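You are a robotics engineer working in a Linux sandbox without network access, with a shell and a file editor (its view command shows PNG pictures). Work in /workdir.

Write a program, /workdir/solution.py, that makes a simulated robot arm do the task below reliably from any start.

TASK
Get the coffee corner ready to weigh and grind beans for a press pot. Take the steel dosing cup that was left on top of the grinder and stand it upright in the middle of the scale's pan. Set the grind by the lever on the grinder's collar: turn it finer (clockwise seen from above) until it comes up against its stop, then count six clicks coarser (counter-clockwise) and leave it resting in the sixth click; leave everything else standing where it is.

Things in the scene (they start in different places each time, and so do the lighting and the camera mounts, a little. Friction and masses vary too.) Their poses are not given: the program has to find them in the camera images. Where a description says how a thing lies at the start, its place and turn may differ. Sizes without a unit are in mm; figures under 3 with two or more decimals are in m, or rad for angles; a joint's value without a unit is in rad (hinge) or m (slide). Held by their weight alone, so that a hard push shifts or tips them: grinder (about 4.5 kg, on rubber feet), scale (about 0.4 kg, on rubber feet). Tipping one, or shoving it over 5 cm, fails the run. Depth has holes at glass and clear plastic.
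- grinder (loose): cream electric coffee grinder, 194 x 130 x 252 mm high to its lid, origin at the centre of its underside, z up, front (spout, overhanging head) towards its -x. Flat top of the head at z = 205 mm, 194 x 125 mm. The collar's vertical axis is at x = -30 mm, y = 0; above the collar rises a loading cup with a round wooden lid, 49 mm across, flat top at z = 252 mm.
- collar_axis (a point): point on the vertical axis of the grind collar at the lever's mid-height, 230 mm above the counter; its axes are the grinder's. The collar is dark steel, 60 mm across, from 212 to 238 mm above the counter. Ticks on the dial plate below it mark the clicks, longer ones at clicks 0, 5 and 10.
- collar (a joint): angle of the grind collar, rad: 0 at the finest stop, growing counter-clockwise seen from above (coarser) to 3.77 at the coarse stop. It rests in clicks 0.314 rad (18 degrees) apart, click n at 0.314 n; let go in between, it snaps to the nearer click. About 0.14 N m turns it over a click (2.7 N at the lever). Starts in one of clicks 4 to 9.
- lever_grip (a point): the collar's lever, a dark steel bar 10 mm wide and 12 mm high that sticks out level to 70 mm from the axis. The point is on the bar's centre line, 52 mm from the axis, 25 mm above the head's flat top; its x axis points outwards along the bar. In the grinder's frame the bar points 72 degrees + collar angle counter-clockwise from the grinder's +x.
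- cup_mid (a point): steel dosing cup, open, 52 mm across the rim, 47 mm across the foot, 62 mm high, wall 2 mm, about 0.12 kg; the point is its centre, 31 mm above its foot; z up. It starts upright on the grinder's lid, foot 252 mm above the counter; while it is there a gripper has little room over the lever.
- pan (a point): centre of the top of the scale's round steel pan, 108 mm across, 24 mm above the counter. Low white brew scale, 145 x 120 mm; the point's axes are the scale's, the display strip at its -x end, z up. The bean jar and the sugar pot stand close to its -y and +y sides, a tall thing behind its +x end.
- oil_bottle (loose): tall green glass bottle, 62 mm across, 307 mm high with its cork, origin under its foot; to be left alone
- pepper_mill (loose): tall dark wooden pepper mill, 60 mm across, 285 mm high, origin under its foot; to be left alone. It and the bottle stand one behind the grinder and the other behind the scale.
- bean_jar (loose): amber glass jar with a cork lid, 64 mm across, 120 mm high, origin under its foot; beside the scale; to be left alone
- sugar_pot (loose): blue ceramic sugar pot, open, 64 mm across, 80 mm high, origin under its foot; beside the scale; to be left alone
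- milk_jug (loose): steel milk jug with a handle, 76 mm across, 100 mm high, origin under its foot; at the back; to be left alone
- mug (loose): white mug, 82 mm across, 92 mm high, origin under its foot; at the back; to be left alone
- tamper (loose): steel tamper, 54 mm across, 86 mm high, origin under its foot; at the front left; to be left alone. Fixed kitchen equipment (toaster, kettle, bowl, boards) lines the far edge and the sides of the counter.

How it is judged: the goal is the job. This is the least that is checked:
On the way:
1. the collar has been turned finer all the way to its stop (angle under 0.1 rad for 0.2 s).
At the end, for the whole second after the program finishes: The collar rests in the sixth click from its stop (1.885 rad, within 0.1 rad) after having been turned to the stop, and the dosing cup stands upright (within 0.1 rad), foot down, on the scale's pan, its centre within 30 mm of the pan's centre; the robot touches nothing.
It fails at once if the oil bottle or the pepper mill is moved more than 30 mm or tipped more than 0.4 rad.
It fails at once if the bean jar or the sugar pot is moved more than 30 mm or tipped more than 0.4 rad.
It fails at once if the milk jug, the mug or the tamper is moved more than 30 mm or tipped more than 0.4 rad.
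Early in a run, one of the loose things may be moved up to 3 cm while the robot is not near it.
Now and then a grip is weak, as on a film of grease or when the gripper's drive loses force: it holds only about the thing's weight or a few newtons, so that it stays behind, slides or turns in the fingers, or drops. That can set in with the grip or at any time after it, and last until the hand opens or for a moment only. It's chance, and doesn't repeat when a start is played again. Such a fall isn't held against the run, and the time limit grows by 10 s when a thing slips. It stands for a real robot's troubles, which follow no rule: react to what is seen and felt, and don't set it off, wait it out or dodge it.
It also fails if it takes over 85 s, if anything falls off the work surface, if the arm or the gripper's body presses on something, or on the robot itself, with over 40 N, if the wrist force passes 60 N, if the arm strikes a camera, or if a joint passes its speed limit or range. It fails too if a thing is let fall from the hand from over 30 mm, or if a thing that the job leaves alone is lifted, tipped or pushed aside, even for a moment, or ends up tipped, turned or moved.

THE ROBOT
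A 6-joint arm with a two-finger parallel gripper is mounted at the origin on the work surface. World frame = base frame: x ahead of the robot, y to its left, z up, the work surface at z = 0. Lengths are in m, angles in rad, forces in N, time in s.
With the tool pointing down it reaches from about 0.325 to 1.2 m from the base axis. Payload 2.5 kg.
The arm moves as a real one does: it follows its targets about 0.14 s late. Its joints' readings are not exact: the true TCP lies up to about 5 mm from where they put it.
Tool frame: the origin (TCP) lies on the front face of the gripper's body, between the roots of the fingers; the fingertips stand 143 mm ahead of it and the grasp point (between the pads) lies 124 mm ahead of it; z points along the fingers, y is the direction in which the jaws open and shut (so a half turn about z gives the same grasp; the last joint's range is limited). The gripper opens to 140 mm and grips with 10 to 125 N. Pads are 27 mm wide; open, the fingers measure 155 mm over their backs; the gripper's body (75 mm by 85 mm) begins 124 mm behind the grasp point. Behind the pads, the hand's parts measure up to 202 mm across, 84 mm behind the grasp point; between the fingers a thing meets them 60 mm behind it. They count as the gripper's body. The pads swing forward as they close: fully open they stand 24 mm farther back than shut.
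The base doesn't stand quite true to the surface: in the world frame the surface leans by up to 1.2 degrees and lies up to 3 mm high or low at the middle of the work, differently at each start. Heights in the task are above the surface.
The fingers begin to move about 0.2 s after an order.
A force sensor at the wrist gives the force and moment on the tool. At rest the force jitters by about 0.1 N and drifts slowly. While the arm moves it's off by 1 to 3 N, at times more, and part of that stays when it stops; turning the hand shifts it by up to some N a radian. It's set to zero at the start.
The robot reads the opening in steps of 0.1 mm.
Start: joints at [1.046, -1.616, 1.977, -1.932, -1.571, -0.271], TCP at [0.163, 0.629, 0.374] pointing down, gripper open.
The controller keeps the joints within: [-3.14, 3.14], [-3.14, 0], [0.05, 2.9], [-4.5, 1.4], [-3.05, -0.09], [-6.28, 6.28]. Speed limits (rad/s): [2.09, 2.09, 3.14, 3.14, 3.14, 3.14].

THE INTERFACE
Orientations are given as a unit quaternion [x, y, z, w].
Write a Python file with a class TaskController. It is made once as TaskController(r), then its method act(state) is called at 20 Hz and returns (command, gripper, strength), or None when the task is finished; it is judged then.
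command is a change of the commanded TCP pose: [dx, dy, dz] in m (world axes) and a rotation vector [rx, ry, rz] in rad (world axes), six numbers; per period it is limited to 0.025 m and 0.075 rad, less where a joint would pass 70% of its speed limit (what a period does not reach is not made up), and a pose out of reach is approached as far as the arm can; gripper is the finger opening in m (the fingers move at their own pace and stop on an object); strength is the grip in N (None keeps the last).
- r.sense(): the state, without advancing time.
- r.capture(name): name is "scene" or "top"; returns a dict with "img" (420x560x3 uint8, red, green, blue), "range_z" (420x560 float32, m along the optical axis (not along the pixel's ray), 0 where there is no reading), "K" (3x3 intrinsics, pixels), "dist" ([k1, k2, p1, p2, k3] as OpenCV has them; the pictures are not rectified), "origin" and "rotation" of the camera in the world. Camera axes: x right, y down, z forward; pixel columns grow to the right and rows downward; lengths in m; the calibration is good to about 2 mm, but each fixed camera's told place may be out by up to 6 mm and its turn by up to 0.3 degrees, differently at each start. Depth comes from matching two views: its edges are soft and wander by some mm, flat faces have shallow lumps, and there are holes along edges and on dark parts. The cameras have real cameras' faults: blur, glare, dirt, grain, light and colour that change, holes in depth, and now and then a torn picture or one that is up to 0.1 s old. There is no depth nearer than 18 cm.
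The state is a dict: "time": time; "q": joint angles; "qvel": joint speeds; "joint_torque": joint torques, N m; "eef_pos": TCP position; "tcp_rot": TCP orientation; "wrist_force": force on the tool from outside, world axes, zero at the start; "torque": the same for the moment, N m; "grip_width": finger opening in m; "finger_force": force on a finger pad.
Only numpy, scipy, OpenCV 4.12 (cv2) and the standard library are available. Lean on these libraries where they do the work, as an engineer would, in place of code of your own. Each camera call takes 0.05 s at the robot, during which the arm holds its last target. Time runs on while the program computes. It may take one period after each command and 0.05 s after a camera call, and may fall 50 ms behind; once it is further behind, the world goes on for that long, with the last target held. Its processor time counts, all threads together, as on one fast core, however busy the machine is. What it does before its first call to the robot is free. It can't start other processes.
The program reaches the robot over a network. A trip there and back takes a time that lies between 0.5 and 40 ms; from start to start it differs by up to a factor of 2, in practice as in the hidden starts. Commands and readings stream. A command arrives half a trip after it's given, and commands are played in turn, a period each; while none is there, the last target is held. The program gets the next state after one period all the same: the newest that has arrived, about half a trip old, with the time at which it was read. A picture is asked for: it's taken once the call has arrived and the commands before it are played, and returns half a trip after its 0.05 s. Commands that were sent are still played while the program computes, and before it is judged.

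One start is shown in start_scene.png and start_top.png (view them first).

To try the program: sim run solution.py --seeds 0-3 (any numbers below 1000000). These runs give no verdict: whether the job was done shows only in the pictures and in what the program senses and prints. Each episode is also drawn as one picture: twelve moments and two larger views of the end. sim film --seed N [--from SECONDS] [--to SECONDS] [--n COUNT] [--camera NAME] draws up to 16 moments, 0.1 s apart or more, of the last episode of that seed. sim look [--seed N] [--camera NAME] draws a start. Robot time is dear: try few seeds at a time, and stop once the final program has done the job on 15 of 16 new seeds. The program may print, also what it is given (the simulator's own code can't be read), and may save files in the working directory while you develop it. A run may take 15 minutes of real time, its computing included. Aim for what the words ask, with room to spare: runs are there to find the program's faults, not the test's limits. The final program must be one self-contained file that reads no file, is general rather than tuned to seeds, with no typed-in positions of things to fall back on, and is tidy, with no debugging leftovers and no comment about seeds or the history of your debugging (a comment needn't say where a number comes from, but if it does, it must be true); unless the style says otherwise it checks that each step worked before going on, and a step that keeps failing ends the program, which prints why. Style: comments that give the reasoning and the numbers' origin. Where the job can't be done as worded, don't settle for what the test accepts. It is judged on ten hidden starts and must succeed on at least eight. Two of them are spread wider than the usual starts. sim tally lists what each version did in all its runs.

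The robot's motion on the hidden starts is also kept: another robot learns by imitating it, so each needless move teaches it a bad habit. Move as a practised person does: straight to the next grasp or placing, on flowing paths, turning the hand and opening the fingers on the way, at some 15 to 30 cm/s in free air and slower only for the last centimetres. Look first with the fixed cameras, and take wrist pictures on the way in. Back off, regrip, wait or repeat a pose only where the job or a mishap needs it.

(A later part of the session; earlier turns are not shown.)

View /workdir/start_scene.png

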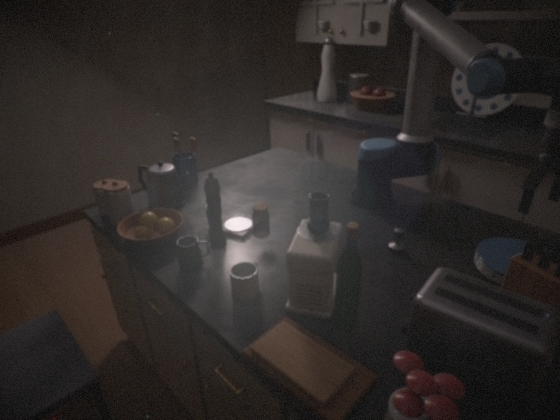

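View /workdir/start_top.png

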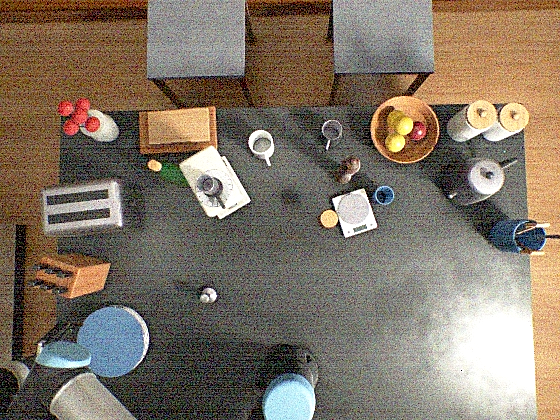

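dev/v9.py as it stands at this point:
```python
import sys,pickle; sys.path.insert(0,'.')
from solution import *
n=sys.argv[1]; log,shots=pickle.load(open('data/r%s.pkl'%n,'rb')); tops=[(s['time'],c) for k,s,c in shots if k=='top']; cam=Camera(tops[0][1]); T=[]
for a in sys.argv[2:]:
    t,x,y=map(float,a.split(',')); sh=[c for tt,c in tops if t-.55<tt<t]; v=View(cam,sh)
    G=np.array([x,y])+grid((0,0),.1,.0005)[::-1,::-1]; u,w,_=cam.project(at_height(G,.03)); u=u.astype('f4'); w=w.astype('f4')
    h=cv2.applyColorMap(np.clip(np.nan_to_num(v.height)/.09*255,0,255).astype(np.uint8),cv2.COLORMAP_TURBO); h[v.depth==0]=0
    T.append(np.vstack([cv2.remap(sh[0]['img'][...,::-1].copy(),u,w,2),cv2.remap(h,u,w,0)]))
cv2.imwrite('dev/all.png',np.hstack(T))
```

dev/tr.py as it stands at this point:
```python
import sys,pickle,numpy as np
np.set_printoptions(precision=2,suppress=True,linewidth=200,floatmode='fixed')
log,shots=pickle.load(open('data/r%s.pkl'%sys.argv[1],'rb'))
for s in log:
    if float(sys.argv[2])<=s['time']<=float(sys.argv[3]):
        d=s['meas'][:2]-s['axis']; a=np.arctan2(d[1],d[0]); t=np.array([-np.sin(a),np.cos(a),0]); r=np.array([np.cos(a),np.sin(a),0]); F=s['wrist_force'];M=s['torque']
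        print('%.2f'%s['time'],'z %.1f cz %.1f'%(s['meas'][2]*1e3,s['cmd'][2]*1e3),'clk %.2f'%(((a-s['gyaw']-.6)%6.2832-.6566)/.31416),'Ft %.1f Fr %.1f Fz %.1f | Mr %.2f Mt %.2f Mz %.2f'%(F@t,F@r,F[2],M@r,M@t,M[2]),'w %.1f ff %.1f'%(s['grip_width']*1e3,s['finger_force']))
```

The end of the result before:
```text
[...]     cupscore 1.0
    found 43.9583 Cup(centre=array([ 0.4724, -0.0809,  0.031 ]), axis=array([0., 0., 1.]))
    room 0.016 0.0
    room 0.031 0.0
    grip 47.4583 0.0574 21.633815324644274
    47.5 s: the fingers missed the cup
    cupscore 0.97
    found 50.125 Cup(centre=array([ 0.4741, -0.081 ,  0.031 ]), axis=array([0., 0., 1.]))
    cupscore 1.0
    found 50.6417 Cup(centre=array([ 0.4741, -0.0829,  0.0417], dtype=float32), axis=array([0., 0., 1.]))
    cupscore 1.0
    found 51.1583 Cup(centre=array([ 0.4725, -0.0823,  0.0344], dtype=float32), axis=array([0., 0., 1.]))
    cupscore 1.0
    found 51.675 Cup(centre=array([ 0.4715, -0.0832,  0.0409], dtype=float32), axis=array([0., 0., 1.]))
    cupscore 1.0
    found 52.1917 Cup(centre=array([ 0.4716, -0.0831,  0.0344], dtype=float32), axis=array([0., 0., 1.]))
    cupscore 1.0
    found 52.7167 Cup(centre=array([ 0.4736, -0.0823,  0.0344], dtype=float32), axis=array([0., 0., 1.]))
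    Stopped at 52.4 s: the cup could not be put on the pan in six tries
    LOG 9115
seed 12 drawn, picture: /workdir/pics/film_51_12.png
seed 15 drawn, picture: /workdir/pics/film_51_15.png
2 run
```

```bash
cd /workdir; sim film --seed 12 --from 21 --to 53 --n 16 --camera top; python3 dev/v9.py 9115 10.1,.482,-.09; cp dev/all.png dev/a.png; python3 dev/v9.py 5431 11.2,.415,.21; python3 -c "
import cv2,numpy as np
cv2.imwrite('dev/all.png',np.hstack([cv2.imread('dev/a.png'),cv2.imread('dev/all.png')]))"; python3 dev/tr.py 9115 13.6 14.9
```

View /workdir/dev/all.png

View /workdir/pics/film_51_12.png

```text
picture: /workdir/pics/part_2_12.png
13.62 z 202.0 cz 179.0 clk 11.87 Ft -0.2 Fr 0.3 Fz -0.0 | Mr -0.01 Mt -0.02 Mz -0.00 w 86.0 ff 0.0
13.67 z 196.1 cz 175.2 clk 11.87 Ft 0.3 Fr -0.4 Fz -0.0 | Mr -0.01 Mt -0.02 Mz -0.00 w 86.0 ff 0.0
13.72 z 190.2 cz 172.7 clk 11.87 Ft 0.8 Fr 0.2 Fz -1.7 | Mr -0.01 Mt -0.03 Mz -0.01 w 86.0 ff 0.0
13.77 z 184.7 cz 171.7 clk 11.87 Ft 0.0 Fr 0.1 Fz -0.8 | Mr -0.00 Mt -0.02 Mz 0.00 w 86.0 ff 0.0
13.82 z 180.0 cz 171.3 clk 11.87 Ft 0.3 Fr 0.1 Fz 0.1 | Mr -0.02 Mt -0.01 Mz -0.00 w 86.0 ff 0.0
13.87 z 176.4 cz 171.1 clk 11.87 Ft 0.1 Fr -0.1 Fz -0.7 | Mr -0.02 Mt -0.03 Mz 0.00 w 86.0 ff 0.0
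13.92 z 174.0 cz 171.1 clk 11.87 Ft -0.5 Fr -0.5 Fz -0.2 | Mr -0.01 Mt -0.02 Mz -0.00 w 86.0 ff 0.0
13.97 z 172.6 cz 171.1 clk 11.87 Ft -0.3 Fr -0.2 Fz -0.6 | Mr -0.01 Mt -0.03 Mz -0.01 w 86.0 ff 0.0
14.24 z 171.1 cz 171.1 clk 11.87 Ft -0.1 Fr 0.4 Fz 0.4 | Mr 0.02 Mt -0.07 Mz 0.00 w 61.6 ff 0.1
14.29 z 171.2 cz 171.1 clk 11.87 Ft -2.3 Fr -1.6 Fz 5.8 | Mr -0.79 Mt 0.57 Mz 0.00 w 57.6 ff 14.8
14.34 z 171.2 cz 171.1 clk 11.87 Ft -2.2 Fr -1.3 Fz 5.4 | Mr -0.75 Mt 0.54 Mz 0.00 w 57.6 ff 14.8
14.39 z 171.2 cz 171.1 clk 11.87 Ft -2.0 Fr -1.6 Fz 5.3 | Mr -0.75 Mt 0.53 Mz 0.01 w 57.6 ff 14.7
14.44 z 171.2 cz 171.1 clk 11.87 Ft -2.2 Fr -1.4 Fz 5.6 | Mr -0.74 Mt 0.52 Mz 0.01 w 57.6 ff 14.7
14.49 z 171.2 cz 171.1 clk 11.87 Ft -2.2 Fr -1.6 Fz 5.4 | Mr -0.74 Mt 0.52 Mz 0.01 w 57.6 ff 14.7
14.54 z 171.2 cz 171.1 clk 11.87 Ft -2.0 Fr -1.4 Fz 5.6 | Mr -0.74 Mt 0.52 Mz 0.01 w 57.6 ff 14.7
14.59 z 171.2 cz 171.1 clk 11.87 Ft -2.3 Fr -1.5 Fz 5.4 | Mr -0.74 Mt 0.52 Mz 0.01 w 57.6 ff 14.7
14.64 z 171.2 cz 171.1 clk 11.87 Ft -2.3 Fr -1.2 Fz 5.2 | Mr -0.74 Mt 0.52 Mz 0.01 w 57.6 ff 14.7
14.69 z 171.2 cz 171.1 clk 11.87 Ft -2.1 Fr -1.4 Fz 5.5 | Mr -0.75 Mt 0.53 Mz 0.01 w 57.6 ff 14.7
14.74 z 171.2 cz 171.1 clk 11.87 Ft 0.0 Fr 0.3 Fz 0.1 | Mr -0.02 Mt -0.03 Mz -0.00 w 63.5 ff 0.0
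14.79 z 171.1 cz 171.1 clk 11.87 Ft 0.1 Fr 0.3 Fz 0.2 | Mr -0.01 Mt -0.03 Mz -0.01 w 71.6 ff 0.0
14.84 z 171.1 cz 172.4 clk 11.87 Ft -0.0 Fr 0.1 Fz 0.2 | Mr -0.01 Mt -0.03 Mz -0.01 w 72.0 ff 0.0
14.89 z 171.1 cz 175.2 clk 11.87 Ft 0.2 Fr 0.2 Fz 0.3 | Mr -0.00 Mt -0.03 Mz -0.00 w 72.0 ff 0.0
```

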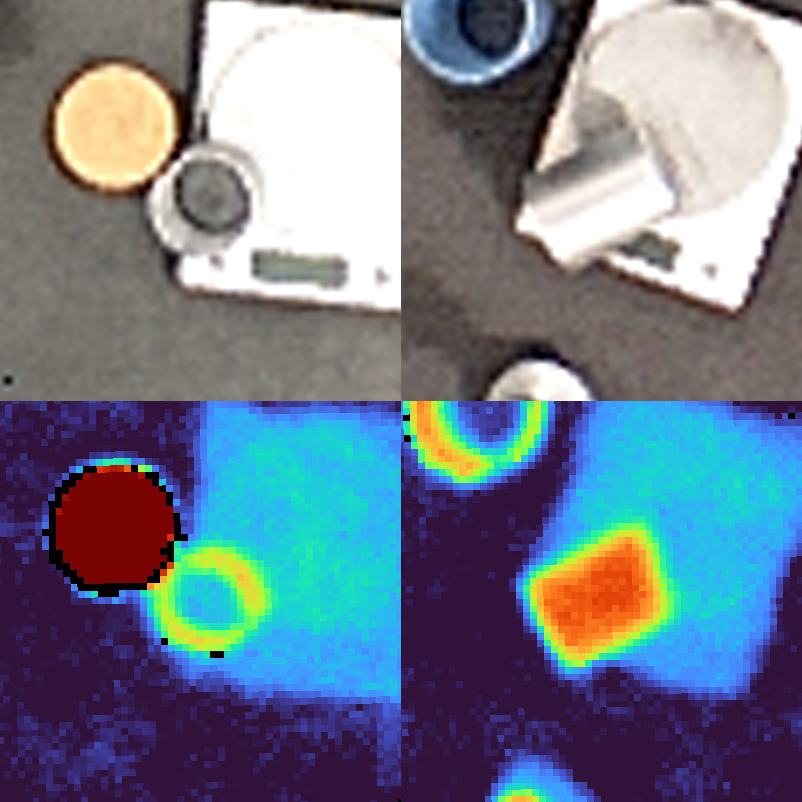

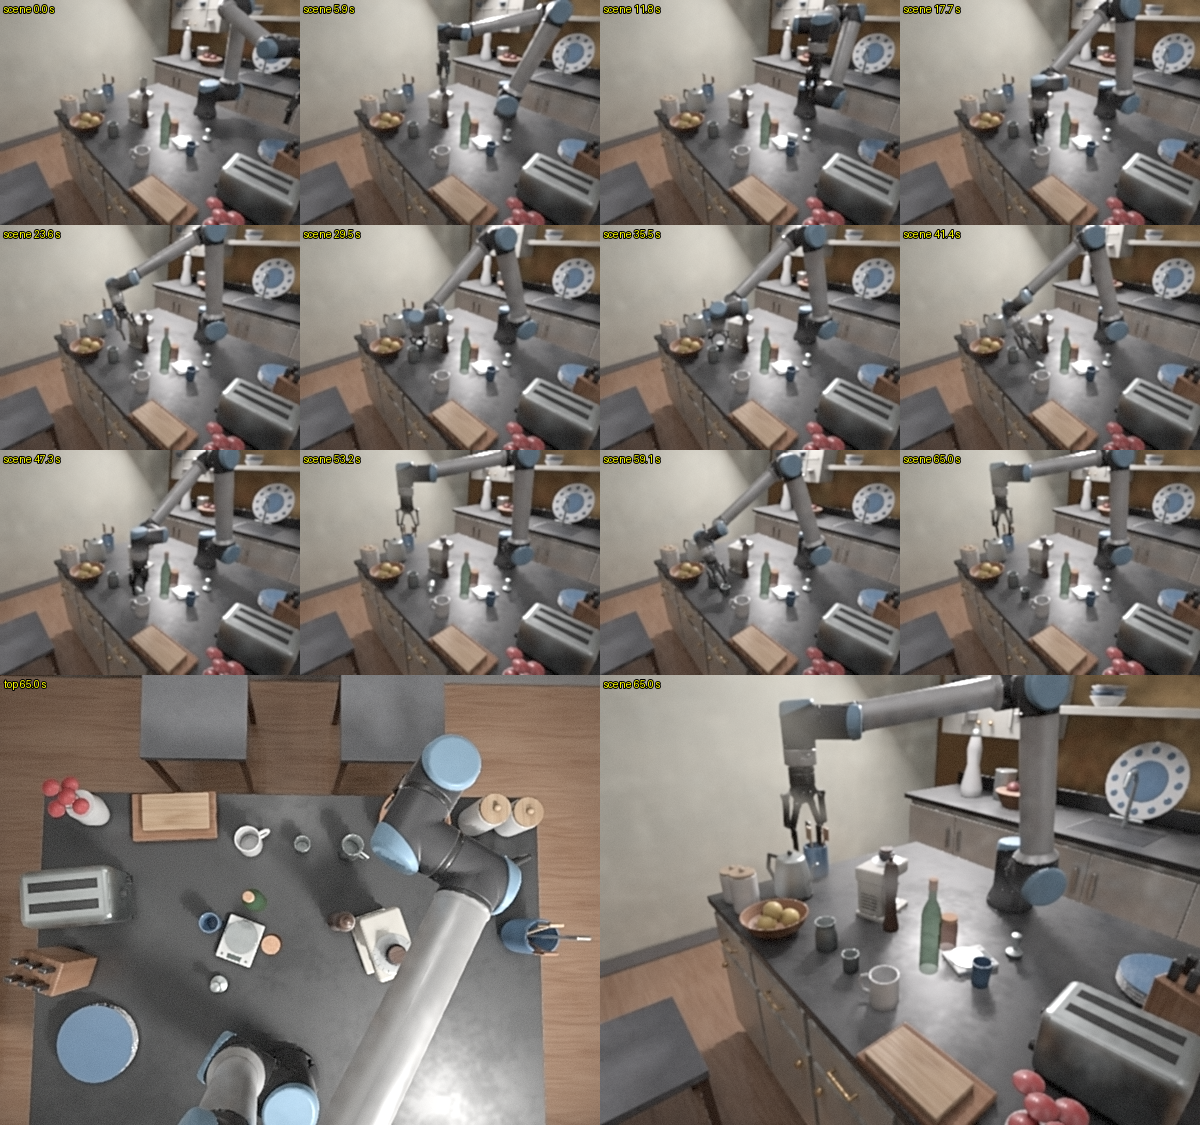

